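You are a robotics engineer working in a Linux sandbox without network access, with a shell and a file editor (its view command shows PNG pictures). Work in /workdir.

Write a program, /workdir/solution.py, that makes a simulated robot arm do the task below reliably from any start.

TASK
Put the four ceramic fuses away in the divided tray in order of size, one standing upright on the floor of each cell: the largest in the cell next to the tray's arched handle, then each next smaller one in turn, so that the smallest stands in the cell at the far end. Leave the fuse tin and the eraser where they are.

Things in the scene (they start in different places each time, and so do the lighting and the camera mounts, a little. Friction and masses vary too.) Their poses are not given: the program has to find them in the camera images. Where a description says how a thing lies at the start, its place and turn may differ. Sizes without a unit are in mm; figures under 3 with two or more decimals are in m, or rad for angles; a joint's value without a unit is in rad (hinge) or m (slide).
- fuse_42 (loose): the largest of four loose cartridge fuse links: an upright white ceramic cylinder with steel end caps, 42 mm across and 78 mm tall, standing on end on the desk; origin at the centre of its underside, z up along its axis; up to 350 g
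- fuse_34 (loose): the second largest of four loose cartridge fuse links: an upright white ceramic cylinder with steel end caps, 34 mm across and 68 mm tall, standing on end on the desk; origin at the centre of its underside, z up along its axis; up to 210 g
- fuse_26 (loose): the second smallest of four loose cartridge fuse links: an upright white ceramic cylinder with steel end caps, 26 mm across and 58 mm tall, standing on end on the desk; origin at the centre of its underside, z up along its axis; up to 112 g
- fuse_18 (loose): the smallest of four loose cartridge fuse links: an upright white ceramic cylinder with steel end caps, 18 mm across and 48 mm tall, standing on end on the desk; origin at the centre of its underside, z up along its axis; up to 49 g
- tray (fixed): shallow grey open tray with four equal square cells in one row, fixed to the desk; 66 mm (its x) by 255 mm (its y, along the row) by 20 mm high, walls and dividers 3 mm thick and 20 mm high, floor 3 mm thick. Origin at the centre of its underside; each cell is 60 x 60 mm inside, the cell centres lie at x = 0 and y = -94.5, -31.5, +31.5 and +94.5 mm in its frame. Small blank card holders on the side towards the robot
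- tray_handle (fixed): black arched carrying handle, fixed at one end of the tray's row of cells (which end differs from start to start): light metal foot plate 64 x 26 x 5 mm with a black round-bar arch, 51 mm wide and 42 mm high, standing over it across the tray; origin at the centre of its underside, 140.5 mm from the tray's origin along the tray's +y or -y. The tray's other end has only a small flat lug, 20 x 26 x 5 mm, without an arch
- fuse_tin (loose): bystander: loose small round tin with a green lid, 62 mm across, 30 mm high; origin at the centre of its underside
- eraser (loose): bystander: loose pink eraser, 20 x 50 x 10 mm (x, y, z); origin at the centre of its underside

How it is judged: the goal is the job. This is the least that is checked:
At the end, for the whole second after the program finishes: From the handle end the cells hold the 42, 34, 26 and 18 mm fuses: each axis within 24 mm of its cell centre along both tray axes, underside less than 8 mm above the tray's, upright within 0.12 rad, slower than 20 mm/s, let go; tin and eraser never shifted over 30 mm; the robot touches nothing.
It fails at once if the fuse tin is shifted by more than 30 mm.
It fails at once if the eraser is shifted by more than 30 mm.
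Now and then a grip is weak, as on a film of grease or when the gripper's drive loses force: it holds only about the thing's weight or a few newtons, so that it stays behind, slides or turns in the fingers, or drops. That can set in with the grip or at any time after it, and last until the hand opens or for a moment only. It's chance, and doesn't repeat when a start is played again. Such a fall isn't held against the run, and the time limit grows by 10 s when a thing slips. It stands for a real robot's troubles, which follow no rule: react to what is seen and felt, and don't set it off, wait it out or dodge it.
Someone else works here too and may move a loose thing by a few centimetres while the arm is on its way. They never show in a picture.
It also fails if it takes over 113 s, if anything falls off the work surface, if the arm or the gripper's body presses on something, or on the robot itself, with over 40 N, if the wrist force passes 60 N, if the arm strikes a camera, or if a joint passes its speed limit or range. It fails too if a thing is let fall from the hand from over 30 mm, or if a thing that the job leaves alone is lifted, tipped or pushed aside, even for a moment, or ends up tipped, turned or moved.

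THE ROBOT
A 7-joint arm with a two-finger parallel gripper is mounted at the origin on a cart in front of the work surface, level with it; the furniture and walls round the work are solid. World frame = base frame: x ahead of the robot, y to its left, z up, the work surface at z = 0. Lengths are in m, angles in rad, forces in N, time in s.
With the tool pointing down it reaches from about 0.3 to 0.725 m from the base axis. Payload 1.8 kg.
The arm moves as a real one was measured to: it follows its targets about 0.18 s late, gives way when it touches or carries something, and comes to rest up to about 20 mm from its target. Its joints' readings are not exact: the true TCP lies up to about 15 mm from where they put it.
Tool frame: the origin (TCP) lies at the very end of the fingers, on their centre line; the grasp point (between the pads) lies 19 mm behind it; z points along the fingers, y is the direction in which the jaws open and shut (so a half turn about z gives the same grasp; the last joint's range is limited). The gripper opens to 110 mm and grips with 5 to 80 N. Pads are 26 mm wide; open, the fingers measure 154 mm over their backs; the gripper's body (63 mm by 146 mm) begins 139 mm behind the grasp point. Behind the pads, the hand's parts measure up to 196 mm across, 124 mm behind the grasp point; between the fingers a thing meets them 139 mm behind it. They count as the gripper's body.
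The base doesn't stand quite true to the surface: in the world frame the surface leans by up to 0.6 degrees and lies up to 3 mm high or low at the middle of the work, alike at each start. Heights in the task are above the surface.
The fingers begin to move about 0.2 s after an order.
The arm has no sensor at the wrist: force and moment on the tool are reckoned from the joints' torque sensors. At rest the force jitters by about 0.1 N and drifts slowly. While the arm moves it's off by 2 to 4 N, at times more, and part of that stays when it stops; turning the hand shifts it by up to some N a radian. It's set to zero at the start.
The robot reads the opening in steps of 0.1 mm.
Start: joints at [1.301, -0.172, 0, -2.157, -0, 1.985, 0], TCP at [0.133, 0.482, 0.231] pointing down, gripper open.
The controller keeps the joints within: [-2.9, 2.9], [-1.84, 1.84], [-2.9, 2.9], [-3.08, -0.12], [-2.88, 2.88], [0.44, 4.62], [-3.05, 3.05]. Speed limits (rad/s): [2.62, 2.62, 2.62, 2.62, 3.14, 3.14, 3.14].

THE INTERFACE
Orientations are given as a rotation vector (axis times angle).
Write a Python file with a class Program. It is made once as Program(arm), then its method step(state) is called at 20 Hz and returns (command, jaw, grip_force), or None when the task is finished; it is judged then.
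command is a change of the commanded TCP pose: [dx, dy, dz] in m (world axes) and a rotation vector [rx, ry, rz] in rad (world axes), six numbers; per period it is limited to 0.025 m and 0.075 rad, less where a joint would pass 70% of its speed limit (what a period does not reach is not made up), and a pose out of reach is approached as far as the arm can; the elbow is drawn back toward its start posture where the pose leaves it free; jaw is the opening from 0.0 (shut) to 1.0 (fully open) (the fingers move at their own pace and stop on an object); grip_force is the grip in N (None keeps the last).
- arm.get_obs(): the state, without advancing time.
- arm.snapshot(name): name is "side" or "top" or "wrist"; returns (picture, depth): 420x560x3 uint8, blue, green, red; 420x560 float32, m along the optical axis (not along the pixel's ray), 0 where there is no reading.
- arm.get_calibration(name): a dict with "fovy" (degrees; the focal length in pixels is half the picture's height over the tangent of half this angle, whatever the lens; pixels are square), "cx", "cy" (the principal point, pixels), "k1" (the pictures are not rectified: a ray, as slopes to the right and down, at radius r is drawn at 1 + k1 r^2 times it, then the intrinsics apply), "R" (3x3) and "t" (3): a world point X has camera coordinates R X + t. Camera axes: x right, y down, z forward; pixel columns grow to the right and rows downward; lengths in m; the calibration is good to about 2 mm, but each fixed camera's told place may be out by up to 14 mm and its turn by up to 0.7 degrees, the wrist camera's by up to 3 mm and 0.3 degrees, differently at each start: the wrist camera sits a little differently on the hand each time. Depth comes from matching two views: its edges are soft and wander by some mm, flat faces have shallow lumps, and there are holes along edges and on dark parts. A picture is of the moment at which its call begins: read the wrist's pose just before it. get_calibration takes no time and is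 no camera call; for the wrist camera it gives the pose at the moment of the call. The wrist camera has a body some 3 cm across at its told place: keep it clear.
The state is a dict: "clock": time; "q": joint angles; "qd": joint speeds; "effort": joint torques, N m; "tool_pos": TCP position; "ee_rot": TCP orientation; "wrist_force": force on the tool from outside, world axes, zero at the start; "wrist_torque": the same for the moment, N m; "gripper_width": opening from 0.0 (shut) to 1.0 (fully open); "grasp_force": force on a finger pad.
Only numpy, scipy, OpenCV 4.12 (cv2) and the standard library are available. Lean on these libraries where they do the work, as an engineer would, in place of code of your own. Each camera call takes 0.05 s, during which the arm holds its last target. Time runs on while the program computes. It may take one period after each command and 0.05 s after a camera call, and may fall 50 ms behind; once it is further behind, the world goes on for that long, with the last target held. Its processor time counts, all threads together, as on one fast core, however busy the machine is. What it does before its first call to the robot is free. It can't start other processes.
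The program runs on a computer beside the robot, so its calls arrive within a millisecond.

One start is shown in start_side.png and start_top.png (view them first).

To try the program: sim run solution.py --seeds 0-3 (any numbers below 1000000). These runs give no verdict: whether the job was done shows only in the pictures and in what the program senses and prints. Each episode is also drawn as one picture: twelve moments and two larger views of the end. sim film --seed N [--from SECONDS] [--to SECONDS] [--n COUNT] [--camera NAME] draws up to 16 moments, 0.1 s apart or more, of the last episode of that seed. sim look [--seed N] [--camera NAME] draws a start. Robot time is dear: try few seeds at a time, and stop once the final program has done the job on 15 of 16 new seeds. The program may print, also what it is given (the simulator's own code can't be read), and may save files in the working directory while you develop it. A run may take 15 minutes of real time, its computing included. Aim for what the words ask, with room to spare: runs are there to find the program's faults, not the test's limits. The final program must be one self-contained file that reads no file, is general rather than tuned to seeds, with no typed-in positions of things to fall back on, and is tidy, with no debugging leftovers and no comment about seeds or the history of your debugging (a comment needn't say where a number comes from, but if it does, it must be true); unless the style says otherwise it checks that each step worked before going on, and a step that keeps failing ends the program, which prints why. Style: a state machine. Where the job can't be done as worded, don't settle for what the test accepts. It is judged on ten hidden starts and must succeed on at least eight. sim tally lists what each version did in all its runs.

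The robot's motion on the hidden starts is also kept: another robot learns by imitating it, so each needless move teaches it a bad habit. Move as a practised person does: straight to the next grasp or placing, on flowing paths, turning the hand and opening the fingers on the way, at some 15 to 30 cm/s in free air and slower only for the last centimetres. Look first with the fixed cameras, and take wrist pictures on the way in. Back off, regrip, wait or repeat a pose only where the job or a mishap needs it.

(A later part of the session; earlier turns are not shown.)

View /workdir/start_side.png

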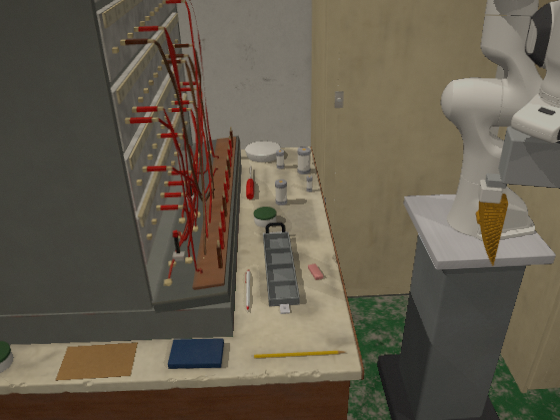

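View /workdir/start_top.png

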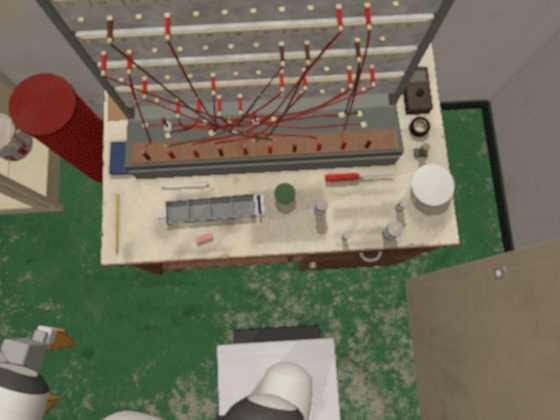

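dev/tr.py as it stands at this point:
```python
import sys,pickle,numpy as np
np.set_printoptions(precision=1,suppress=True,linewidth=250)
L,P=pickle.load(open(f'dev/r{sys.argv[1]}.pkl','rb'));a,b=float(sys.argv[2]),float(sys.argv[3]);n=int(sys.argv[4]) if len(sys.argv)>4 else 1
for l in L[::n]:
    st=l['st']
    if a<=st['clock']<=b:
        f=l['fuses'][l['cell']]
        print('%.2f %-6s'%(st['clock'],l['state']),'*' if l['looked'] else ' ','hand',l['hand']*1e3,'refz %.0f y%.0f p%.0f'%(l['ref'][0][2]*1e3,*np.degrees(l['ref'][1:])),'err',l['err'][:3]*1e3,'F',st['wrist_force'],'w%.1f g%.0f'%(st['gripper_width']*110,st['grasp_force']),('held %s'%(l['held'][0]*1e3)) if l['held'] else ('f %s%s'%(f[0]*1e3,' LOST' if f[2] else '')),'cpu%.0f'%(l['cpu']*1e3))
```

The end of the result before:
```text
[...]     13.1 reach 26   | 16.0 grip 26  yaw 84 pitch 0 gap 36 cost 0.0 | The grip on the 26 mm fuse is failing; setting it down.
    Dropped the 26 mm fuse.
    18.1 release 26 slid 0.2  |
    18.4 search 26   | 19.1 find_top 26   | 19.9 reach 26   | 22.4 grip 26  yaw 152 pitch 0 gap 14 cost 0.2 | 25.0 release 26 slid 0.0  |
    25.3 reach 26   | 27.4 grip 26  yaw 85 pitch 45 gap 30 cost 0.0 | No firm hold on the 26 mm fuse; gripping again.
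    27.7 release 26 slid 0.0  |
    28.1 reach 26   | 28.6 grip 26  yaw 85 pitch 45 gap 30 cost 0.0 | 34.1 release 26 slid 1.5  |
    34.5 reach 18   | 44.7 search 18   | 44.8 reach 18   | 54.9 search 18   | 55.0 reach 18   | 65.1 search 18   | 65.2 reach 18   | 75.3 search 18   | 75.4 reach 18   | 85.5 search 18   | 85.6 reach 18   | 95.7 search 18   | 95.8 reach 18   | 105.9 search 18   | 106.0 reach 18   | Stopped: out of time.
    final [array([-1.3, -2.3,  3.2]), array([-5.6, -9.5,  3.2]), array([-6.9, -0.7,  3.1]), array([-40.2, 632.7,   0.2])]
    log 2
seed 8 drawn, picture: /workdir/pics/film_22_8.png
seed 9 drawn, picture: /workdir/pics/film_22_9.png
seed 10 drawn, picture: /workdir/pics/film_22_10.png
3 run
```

View /workdir/pics/film_22_8.png

View /workdir/pics/film_22_10.png

```bash
cd /workdir; python3 dev/tr.py 0 11.2 12 | cut -c1-170; echo; python3 dev/tr.py 1 26 28.3 2| cut -c1-170;echo; python3 dev/tr.py 1 31.9 47 5| cut -c1-170; echo;  python3 dev/tr.py 2 34 42 8| cut -c1-170;
```

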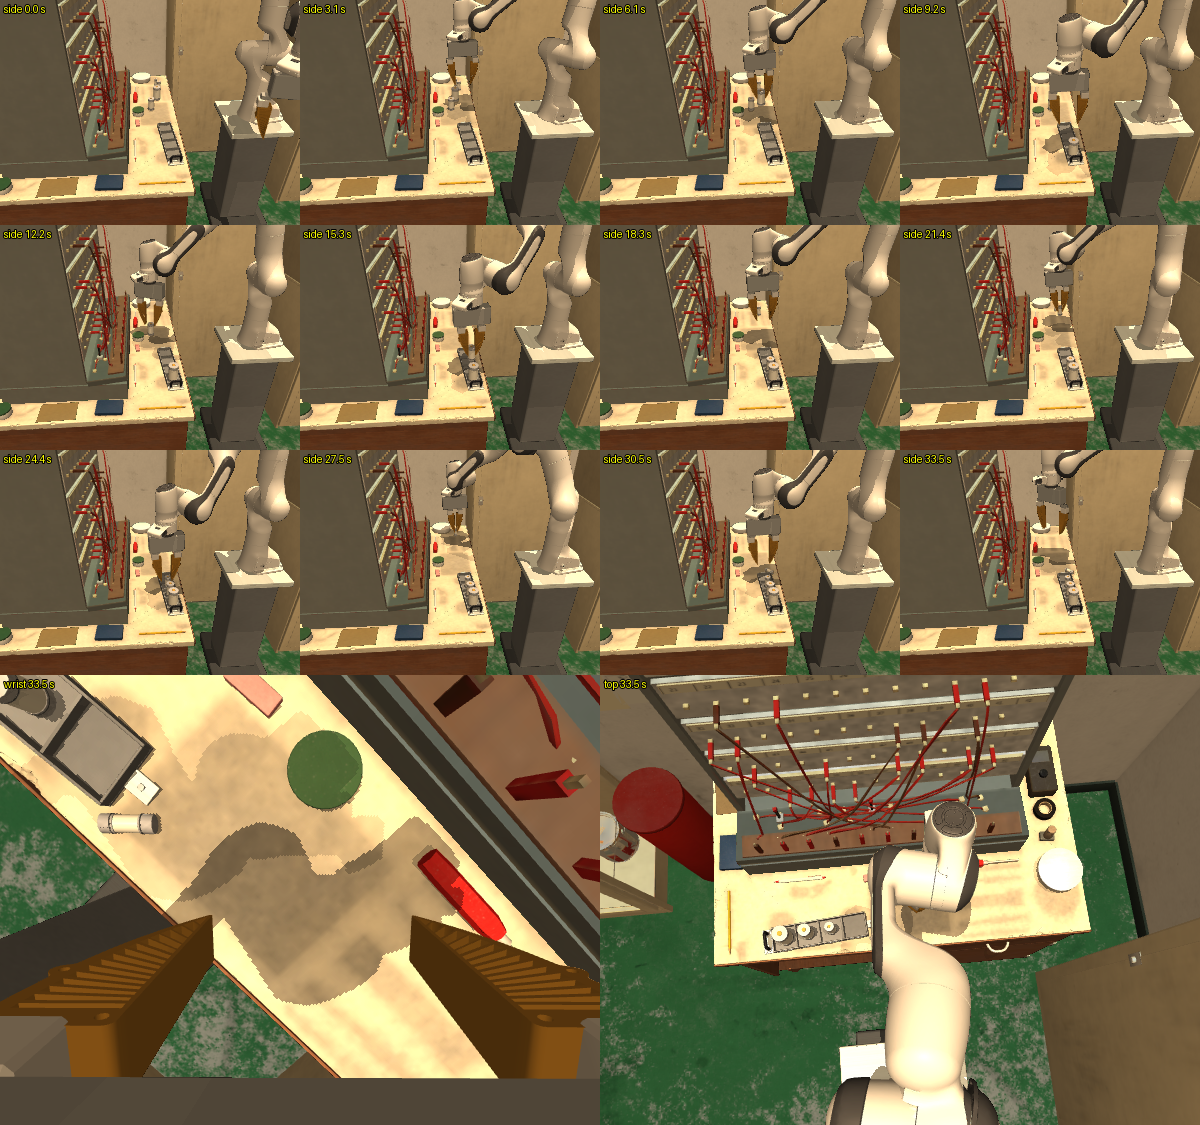

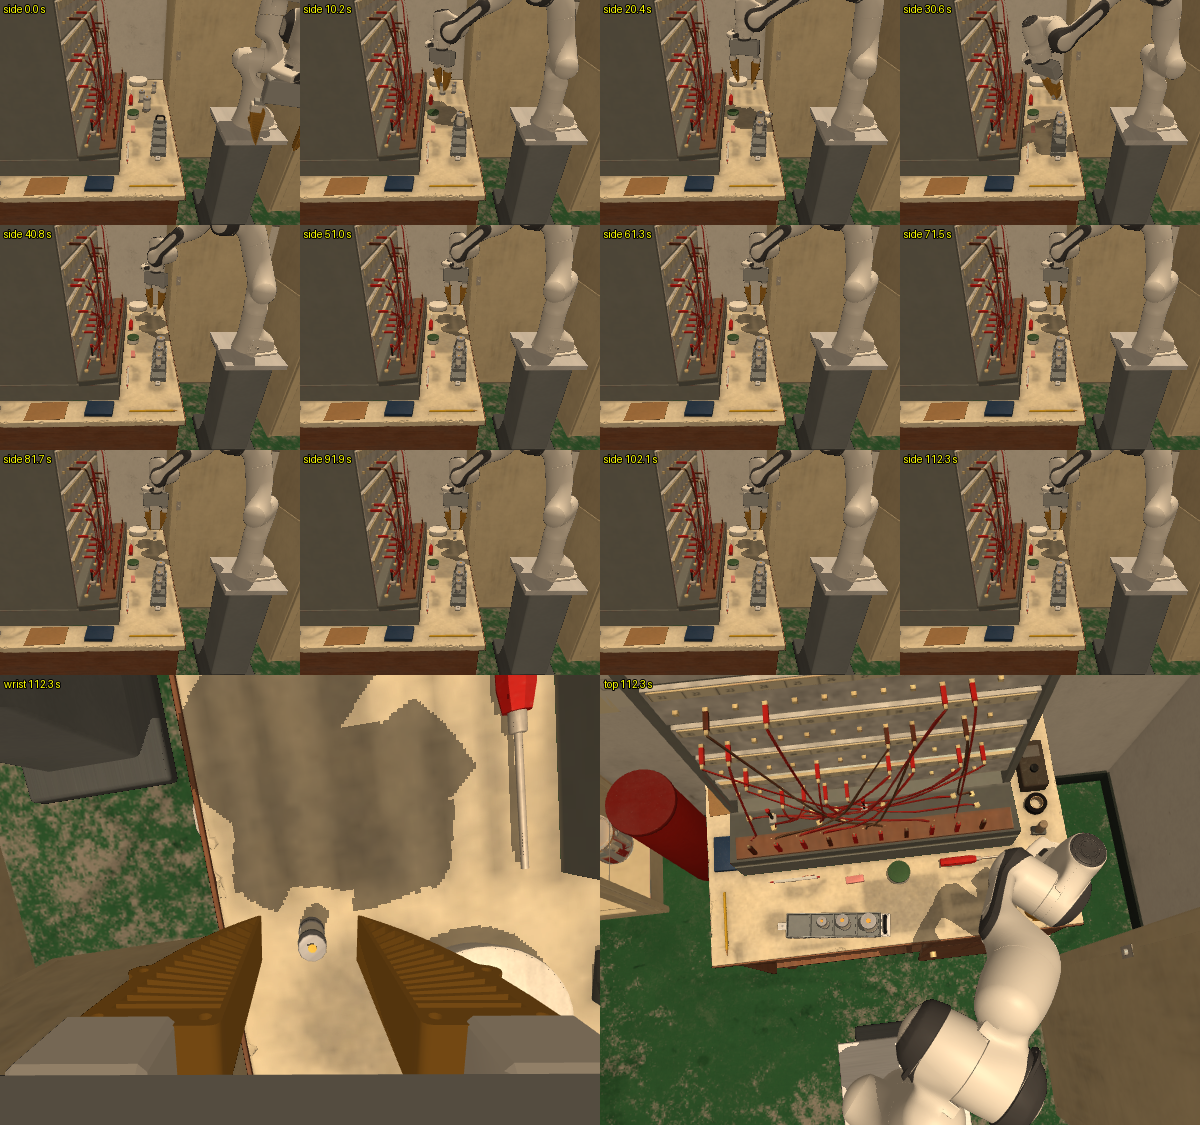

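```text
11.22 grip     hand [ 522.3 -101.8   27.6] refz 26 y66 p0 err [0.4 0.6 1.8] F [-0.2  4.  -1.3] w70.0 g0 f [ 522.2 -100.9   34.2] cpu2
11.28 grip     hand [ 522.5 -101.9   27.6] refz 26 y66 p0 err [0.1 0.8 0.6] F [-0.4  4.1 -1.3] w70.0 g0 f [ 522.2 -100.9   34.2] cpu2
11.32 grip     hand [ 522.8 -101.9   27.6] refz 26 y66 p0 err [-0.3  0.9 -0.2] F [-0.1  3.7 -1.3] w60.9 g0 f [ 522.2 -100.9   34.2] cpu0
11.38 grip     hand [ 523.  -101.9   27.5] refz 26 y66 p0 err [-0.5  0.8 -0.6] F [ 0.1  3.5 -1.3] w44.1 g0 f [ 522.2 -100.9   34.2] cpu0
11.43 lift     hand [ 523.2 -101.8   27.5] refz 26 y66 p0 err [-0.7  0.7 -1. ] F [-0.3  3.8 -0.2] w31.1 g45 held [ 0.3 -0.  -6.6] cpu10
11.47 lift   * hand [ 523.4 -101.7   27.6] refz 34 y66 p0 err [-0.9  0.6 -1.2] F [-1.2  3.4 -0.1] w31.1 g45 held [ 0.2  0.  -6.7] cpu158
11.57 lift     hand [ 523.4 -101.7   27.6] refz 47 y66 p0 err [-1.   0.6 -1.3] F [-0.9  3.  -0.1] w31.1 g45 held [ 0.2  0.  -6.7] cpu0
11.62 lift   * hand [ 523.5 -101.7   27.7] refz 56 y66 p0 err [-1.1  0.6 -0.7] F [ 0.5  2.7 -2.8] w30.9 g25 held [ 0.1  0.  -6.8] cpu43
11.72 lift     hand [ 524.8 -100.9   30.7] refz 61 y66 p0 err [-2.4 -0.1  4. ] F [ 0.4  2.7 -3.5] w32.2 g10 held [ 0.1  0.  -6.8] cpu0
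11.78 release * hand [ 525.7 -100.    34.4] refz 61 y66 p0 err [-3.3 -1.   6.4] F [-0.8  1.1 -3. ] w32.1 g10 f [ 525.3 -100.2   34.5] cpu42
11.88 release   hand [526.5 -97.8  45.2] refz 61 y66 p0 err [-4.1 -3.2  6.1] F [-0.5  1.1 -2.5] w31.7 g10 f [ 525.3 -100.2   34.5] cpu0
11.93 release * hand [526.6 -97.1  51.3] refz 61 y66 p0 err [-4.2 -3.9  4.6] F [-0.6  0.9 -1.2] w31.4 g10 f [ 523.7 -100.2   34.3] cpu59

26.02 carry  * hand [ 527.9 -267.2   43.3] refz 45 y95 p-0 err [ -1.4 -11.5   6.2] F [-1.2  0.9 -3.8] w10.8 g45 held [1.1 0.  6.8] cpu51
26.17 carry  * hand [ 522.1 -278.5   42. ] refz 37 y95 p-0 err [4.2 1.  4.9] F [-0.7  0.7 -1.8] w10.8 g45 held [1.  0.  6.8] cpu66
26.32 carry  * hand [ 521.7 -284.2   43. ] refz 36 y95 p-0 err [ 4.5  6.9 -0.4] F [-1.2  1.  -1.4] w10.8 g45 held [1.1 0.  6.8] cpu50
26.47 lower  * hand [ 524.2 -281.3   42.9] refz 32 y95 p-0 err [ 2.   4.1 -5.3] F [-0.3  1.  -2.3] w10.8 g45 held [0.9 0.  6.9] cpu66
26.62 lower  * hand [ 526.8 -277.2   41.2] refz 28 y95 p-0 err [-0.6 -0.  -5.8] F [-1.4  0.6 -2.2] w10.8 g45 held [0.7 0.  6.8] cpu107
26.77 lower  * hand [ 527.9 -276.2   35.6] refz 23 y95 p-0 err [-1.7 -1.1 -4.3] F [-1.6  1.  -1. ] w10.8 g45 held [1.  0.  6.8] cpu154
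26.92 release * hand [ 528.1 -277.1   30.7] refz 21 y95 p-0 err [-1.9 -0.2 -3.7] F [-3.   1.6  3.1] w10.8 g45 f [ 529.7 -275.3   24.6] cpu158
27.07 release   hand [ 528.5 -277.4   30.9] refz 21 y95 p-0 err [-2.4  0.1 -8. ] F [-3.4  1.5  3.4] w10.8 g45 f [ 529.7 -275.3   24.6] cpu1
27.22 reach    hand [ 528.5 -277.2   29.1] refz 21 y95 p-0 err [-2.3 -0.1 -7.7] F [-3.1  0.9 -0.8] w34.0 g0 f [ 528.5 -277.1   24. ] cpu12
27.32 reach  * hand [ 528.2 -277.    26.8] refz 24 y95 p-0 err [-2.  -0.3 -5.7] F [-3.5  0.3 -0.4] w35.7 g0 f [ 529.6 -276.8   24. ] cpu374
27.52 grip   * hand [ 528.  -277.6   25.3] refz 24 y95 p-0 err [-1.3  0.4 -2.4] F [-0.9  1.2 -0.4] w46.1 g0 f [ 529.5 -277.1   23.9] cpu154
27.73 grip   * hand [ 528.6 -278.8   25.5] refz 24 y95 p-0 err [-1.2  1.6 -1.8] F [-0.4  1.2 -0.9] w44.8 g0 f [ 529.1 -277.    23.9] cpu65
27.88 lift   * hand [ 528.6 -279.    25.4] refz 32 y95 p-0 err [-1.2  1.8 -1.5] F [-0.4  1.3 -0.6] w11.8 g45 held [1.8 0.  1.3] cpu228
28.02 lift   * hand [ 528.6 -279.    25.4] refz 53 y95 p-0 err [-1.4  1.8 -0.8] F [-0.2  1.  -1.4] w13.0 g25 held [1.7 0.  1.3] cpu37
28.18 release * hand [ 530.6 -280.2   32.6] refz 59 y95 p-0 err [-3.4  3.   5.9] F [ 0.1  0.3 -3. ] w16.3 g3 f [ 532.4 -278.1   24.1] cpu53

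31.98 reach  * hand [528.4  50.4  58.6] refz 66 y95 p-0 err [ 5.   4.4 -0.9] F [-0.7  0.5 -2.9] w35.5 g0 f [528.7 -33.1   8.3] cpu67
32.33 reach    hand [533.6  45.1  67.7] refz 77 y79 p-0 err [-2.   1.   3.3] F [-0.4  0.9 -3.8] w83.5 g0 f [528.7 -33.1   8.3] cpu1
32.67 reach    hand [530.8  26.9  71.5] refz 50 y72 p-0 err [-0.4 -3.2 -4.4] F [-0.6  1.  -1.7] w40.3 g0 f [528.8 -33.3   8.2] cpu1
32.98 reach  * hand [525.5 -29.1  49. ] refz 28 y71 p-0 err [ 2.2  7.6 -1.9] F [-0.2 -1.9 -0.2] w48.0 g0 f [526.8 -34.7   8.3] cpu63
33.33 reach    hand [526.5 -32.9  32.5] refz 71 y61 p-0 err [0.5 1.3 8. ] F [-0.2 -1.7 -5.4] w48.0 g0 f [526.8 -34.7   8.3] cpu3
33.67 reach    hand [531.7 -31.7  80.2] refz 77 y44 p-0 err [-4.6 -0.4 -7. ] F [-0.1 -0.6 -0.2] w32.1 g0 f [527.1 -35.8   8.2] cpu3
33.98 reach  * hand [526.4 -32.7  77.5] refz 77 y26 p-0 err [ 0.9  0.1 -0.4] F [-2.6 -1.8 -1.4] w32.0 g0 f [527.1 -35.8   8.2] cpu69
34.33 reach    hand [525.2 -32.9  76.5] refz 77 y9 p-0 err [ 2.3 -0.1  0.9] F [-0.1 -2.3 -1.8] w32.0 g0 f [527.1 -35.8   8.2] cpu2
34.67 reach    hand [525.2 -33.6  76.5] refz 78 y-7 p-0 err [2.5 0.1 0.9] F [-2.  -0.4 -1.4] w32.0 g0 f [526.6 -36.6   8.3] cpu3
34.98 reach  * hand [525.5 -34.   76.8] refz 78 y-22 p-0 err [2.2 0.  0.7] F [ 0.1 -1.  -2.8] w32.0 g0 f [526.  -37.3   8.1] cpu82
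35.33 reach    hand [527.4 -34.1  78.2] refz 78 y-7 p-0 err [ 0.2 -0.3 -0.7] F [-5.4 -3.  -3.2] w45.3 g0 f [526.1 -36.7   8. ] cpu2
35.67 reach    hand [527.2 -33.9  77.7] refz 77 y3 p-0 err [-0.2 -0.9 -0.2] F [-1.6 -1.6 -2.2] w48.0 g0 f [526.1 -37.6   8.2] cpu0
35.98 reach  * hand [527.1 -33.7  77.4] refz 77 y-15 p-0 err [-0.3 -1.6  0.1] F [-3.6 -1.1 -2.3] w32.9 g0 f [526.7 -36.    8.2] cpu58
36.33 reach    hand [527.4 -36.   77.5] refz 78 y-32 p-0 err [-0.4  0.4  0.1] F [-4.1 -0.7 -0.4] w32.0 g0 f [526.2 -37.    8.1] cpu0
36.67 reach    hand [527.6 -36.6  77.3] refz 78 y-21 p-0 err [-0.5  0.7  0.2] F [-3.8 -0.6 -1.7] w40.1 g0 f [525.3 -37.8   7.9] cpu1
36.98 reach  * hand [527.1 -36.   77.3] refz 78 y-3 p-1 err [-0.5 -0.1  0.5] F [-3.  -1.3 -1.9] w48.0 g0 f [525.7 -37.6   8.1] cpu221
37.33 reach    hand [529.7 -36.1  76.9] refz 78 y13 p-5 err [-3.6 -0.1  0.8] F [-2.9 -0.4 -0.1] w48.0 g0 f [526.  -37.6   8.1] cpu0
37.67 reach    hand [527.8 -37.8  73.5] refz 77 y2 p-5 err [-2.2  1.3  3.9] F [-0.2 -0.5 -3.8] w39.9 g0 f [526.3 -37.1   8.2] cpu1
37.98 reach  * hand [524.5 -33.5  79.9] refz 77 y-16 p-4 err [ 1.3 -3.3 -2.5] F [-0.5 -3.6 -1.4] w32.0 g0 f [526.9 -35.2   8.1] cpu64
38.33 reach    hand [523.6 -35.5  79.5] refz 77 y-33 p-4 err [ 2.7 -1.2 -2.2] F [-1.5 -1.5 -2.9] w32.0 g0 f [526.7 -35.4   8. ] cpu0
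38.67 reach    hand [524.3 -36.9  78.8] refz 78 y-22 p-3 err [ 2.2  0.3 -1.2] F [-2.9 -1.6 -2.2] w40.1 g0 f [524.8 -37.1   7.8] cpu1
38.98 reach  * hand [526.6 -36.5  77.2] refz 78 y-4 p-2 err [-0.5 -0.   0.6] F [-3.1 -0.7 -1.5] w48.0 g0 f [525.5 -37.1   8.2] cpu47
39.33 reach    hand [524.9 -38.5  78.3] refz 78 y13 p-2 err [ 0.8  2.  -0.4] F [-0.6 -3.3 -2.2] w48.0 g0 f [525.8 -37.    8.2] cpu1
39.67 reach    hand [524.9 -37.4  78.1] refz 74 y29 p-1 err [ 0.4  1.  -0.2] F [-2.  -2.4 -1.4] w48.0 g0 f [526.5 -37.    8.3] cpu1
39.98 reach  * hand [523.8 -36.7  70.3] refz 60 y47 p-1 err [1.3 0.4 0.6] F [-1.9 -1.9 -1.4] w48.0 g0 f [526.8 -36.6   8.2] cpu61
40.33 reach    hand [521.5 -34.9  56.5] refz 47 y64 p-0 err [ 3.5 -1.3  0.5] F [-1.5 -1.4 -0.3] w48.0 g0 f [526.8 -36.6   8.2] cpu1
40.67 reach    hand [524.6 -32.9  41.9] refz 19 y70 p-0 err [ 0.4 -3.1 -1.3] F [-0.9 -1.2 -1.6] w48.0 g0 f [526.8 -36.6   8.2] cpu2
40.98 grip   * hand [526.6 -33.8  12.2] refz 4 y70 p-0 err [-1.5 -1.8  2.6] F [-1.4 -3.4 -1.6] w48.0 g0 f [526.5 -35.3   8.2] cpu57
41.27 grip     hand [527.3 -34.2   4.1] refz 4 y70 p-0 err [-2.4 -0.6  0.7] F [ 0.  -1.5 -1. ] w38.9 g0 f [526.5 -35.3   8.2] cpu2
41.58 lift   * hand [527.7 -34.2   4.3] refz 33 y70 p-0 err [-2.9 -0.4  0.4] F [-0.4 -1.8 -1.5] w12.0 g45 held [-1.4 -0.  -4. ] cpu45
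41.98 carry    hand [530.6 -35.5  40.2] refz 43 y73 p-0 err [-5.9  0.8 -1. ] F [-0.7 -2.6 -1.6] w12.0 g45 held [-1.4 -0.  -4. ] cpu4
42.33 carry    hand [535.  -72.2  42.6] refz 28 y79 p-0 err [ 3.2 -6.5 -3.7] F [-1.2  1.7 -2.2] w12.0 g45 held [-1.4 -0.  -4. ] cpu2
42.62 carry  * hand [ 541.4 -121.5   20.2] refz 18 y80 p-0 err [7.4 8.6 3.2] F [-0.7 -2.9 -2.7] w12.0 g45 held [-1.4 -0.  -4. ] cpu41
42.98 lower    hand [ 548.5 -115.2   14.9] refz 5 y80 p-0 err [ 1.8 -2.9 -1.2] F [ 0.8 -0.8 -2.1] w12.0 g45 held [-1.4 -0.  -4. ] cpu0
43.33 release   hand [ 549.8 -115.5    4.5] refz -5 y80 p-0 err [ 0.5 -2.9 -2.8] F [ 0.8  0.6 -2.8] w12.0 g45 f [ 551.5 -117.1    8.5] cpu2
43.62 reach  * hand [ 550.7 -115.7    3.3] refz -5 y80 p-0 err [-0.4 -2.7 -8.1] F [ 0.8  0.2 -2.6] w30.8 g0 f [ 551.8 -117.4    8.2] cpu88
43.98 reach    hand [ 554.  -116.4    3.6] refz 50 y80 p-3 err [-3.6 -1.9  3.3] F [-0.1 -0.6 -5.1] w36.0 g0 f [ 551.7 -117.2    8.3] cpu0
44.33 reach    hand [ 553.5 -116.9   62.3] refz 61 y80 p-20 err [-3.6 -3.8 -4.7] F [ 0.6  1.5 -0.8] w47.3 g0 f [ 551.8 -118.5    8.2] cpu2
44.62 reach  * hand [ 537.2 -134.1   62. ] refz 49 y80 p-38 err [11.6  8.7 -1.9] F [-0.4 -0.5 -2.6] w48.0 g0 f [ 549.6 -121.5    8.2] cpu84
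44.98 reach    hand [ 543.7 -129.3   38.6] refz 29 y81 p-45 err [ 2.5 -3.5  7.9] F [-1.1 -0.2 -0.6] w48.0 g0 f [ 548.4 -122.     8.3] cpu0
45.33 reach    hand [ 544.4 -138.9   16.8] refz 16 y81 p-45 err [-0.7  3.8  7.2] F [ 0.2 -2.8 -0.4] w48.0 g0 f [ 546.8 -121.8    8.2] cpu1
45.62 grip     hand [ 546.9 -128.9   16.9] refz 13 y81 p-45 err [-4.3 -6.4 -2.2] F [ 0.1 -2.  -1.7] w48.0 g0 f [ 547.  -121.5    8.2] cpu2
45.88 release   hand [ 547.7 -130.3   18.9] refz 13 y81 p-45 err [-5.1 -4.8 -5.9] F [-0.3 -1.9 -1.6] w3.0 g12 f [ 547.  -121.5    8.2] cpu0
46.17 reach  * hand [ 549.7 -130.4   21.6] refz 13 y81 p-45 err [-7.1 -4.6 -8.7] F [ 0.5 -2.  -1.8] w40.2 g0 f [ 540.2 -119.9    8.3] cpu110
46.52 reach    hand [ 544.3 -131.2   17.5] refz 13 y84 p-45 err [-4.5 -3.1 -4.6] F [ 1.  -1.4 -1.9] w48.0 g0 f [ 540.2 -119.9    8.3] cpu0
46.83 grip     hand [ 536.6 -131.1   10. ] refz 13 y84 p-45 err [-1.7 -2.4  3. ] F [-0.6 -1.  -3. ] w48.0 g0 f [ 535.  -119.5    8.3] cpu2

34.39 release * hand [473.6 168.8  40.2] refz 24 y-65 p-43 err [ -2.4   6.9 -15.5] F [ 1.9 -2.1  2.4] w29.2 g0 f [473.9 169.7  32.2] cpu66
34.94 reach    hand [473.8 178.3  54.9] refz 100 y-64 p-42 err [-2.5 -2.5  7.4] F [ 2.4  0.4 -0.8] w44.0 g0 f [ 456.8 -401.6   24.2] cpu4
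35.49 reach    hand [478.3  83.4 103.7] refz 108 y-51 p-32 err [-9.5 -1.2  3.8] F [ 3.2  0.2 -0.3] w54.0 g0 f [ 456.8 -401.6   24.2] cpu0
35.99 reach  * hand [470.7 -51.8 113.4] refz 108 y-36 p-21 err [-5.2  0.4 -5. ] F [1.7 1.  0.5] w54.0 g0 f [ 456.8 -401.6   24.2] cpu130
36.54 reach    hand [ 459.8 -144.6  104.5] refz 108 y-10 p-15 err [  3.1 -17.2   3.8] F [-1.5  1.2  0.9] w54.0 g0 f [ 456.8 -401.6   24.2] cpu2
37.09 reach    hand [ 459.7 -217.   112.8] refz 109 y16 p-9 err [  1.4 -29.9  -3.5] F [0.7 1.6 0.1] w54.0 g0 f [ 462.2 -395.4   24.1] cpu1
37.59 reach  * hand [ 461.6 -276.7  106. ] refz 90 y44 p-3 err [ -0.3 -45.8  -0.9] F [-1.9  1.6 -1.6] w54.0 g0 f [ 458.2 -398.4   24. ] cpu53
38.14 reach    hand [ 449.6 -369.1   66.6] refz 68 y55 p-0 err [  9.8 -23.8   6.7] F [-2.4 -0.2 -1.2] w54.0 g0 f [ 458.2 -398.4   24. ] cpu0
38.69 reach    hand [ 458.7 -392.6   70.4] refz 64 y55 p-0 err [-2.6 -8.  -2.4] F [-0.8 -1.5 -1.7] w54.0 g0 f [ 454.5 -400.6   24.1] cpu2
39.19 reach  * hand [ 455.4 -387.2   44.6] refz 43 y55 p-0 err [  0.2 -13.9  -0.6] F [-2.4  1.1  2. ] w54.0 g0 f [ 454.7 -400.3   24. ] cpu62
39.74 reach    hand [ 454.8 -389.8   40.2] refz 43 y55 p-0 err [  1.  -11.    2.7] F [-2.6  0.7 -0.3] w54.0 g0 f [ 455.  -400.    24.1] cpu1
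40.29 reach    hand [ 456.1 -390.    42.8] refz 43 y55 p-0 err [ -0.1 -10.7   0. ] F [-1.   1.  -0.7] w54.0 g0 f [ 455.2 -400.    24.1] cpu0
40.79 reach  * hand [ 456.8 -389.8   43.1] refz 43 y55 p-0 err [ -0.6 -10.9  -0.3] F [-1.9  0.9 -0.2] w54.0 g0 f [ 455.4 -400.3   24.1] cpu58
41.34 reach    hand [ 456.9 -390.2   42.6] refz 43 y55 p-0 err [ -0.6 -10.5   0.2] F [-1.9  0.1 -0.1] w54.0 g0 f [ 455.3 -400.1   24.1] cpu1
41.89 reach    hand [ 456.8 -390.7   43.1] refz 43 y55 p-0 err [ -0.7 -10.   -0.4] F [-1.8  0.3 -0.7] w54.0 g0 f [ 455.2 -400.2   24.1] cpu2
```

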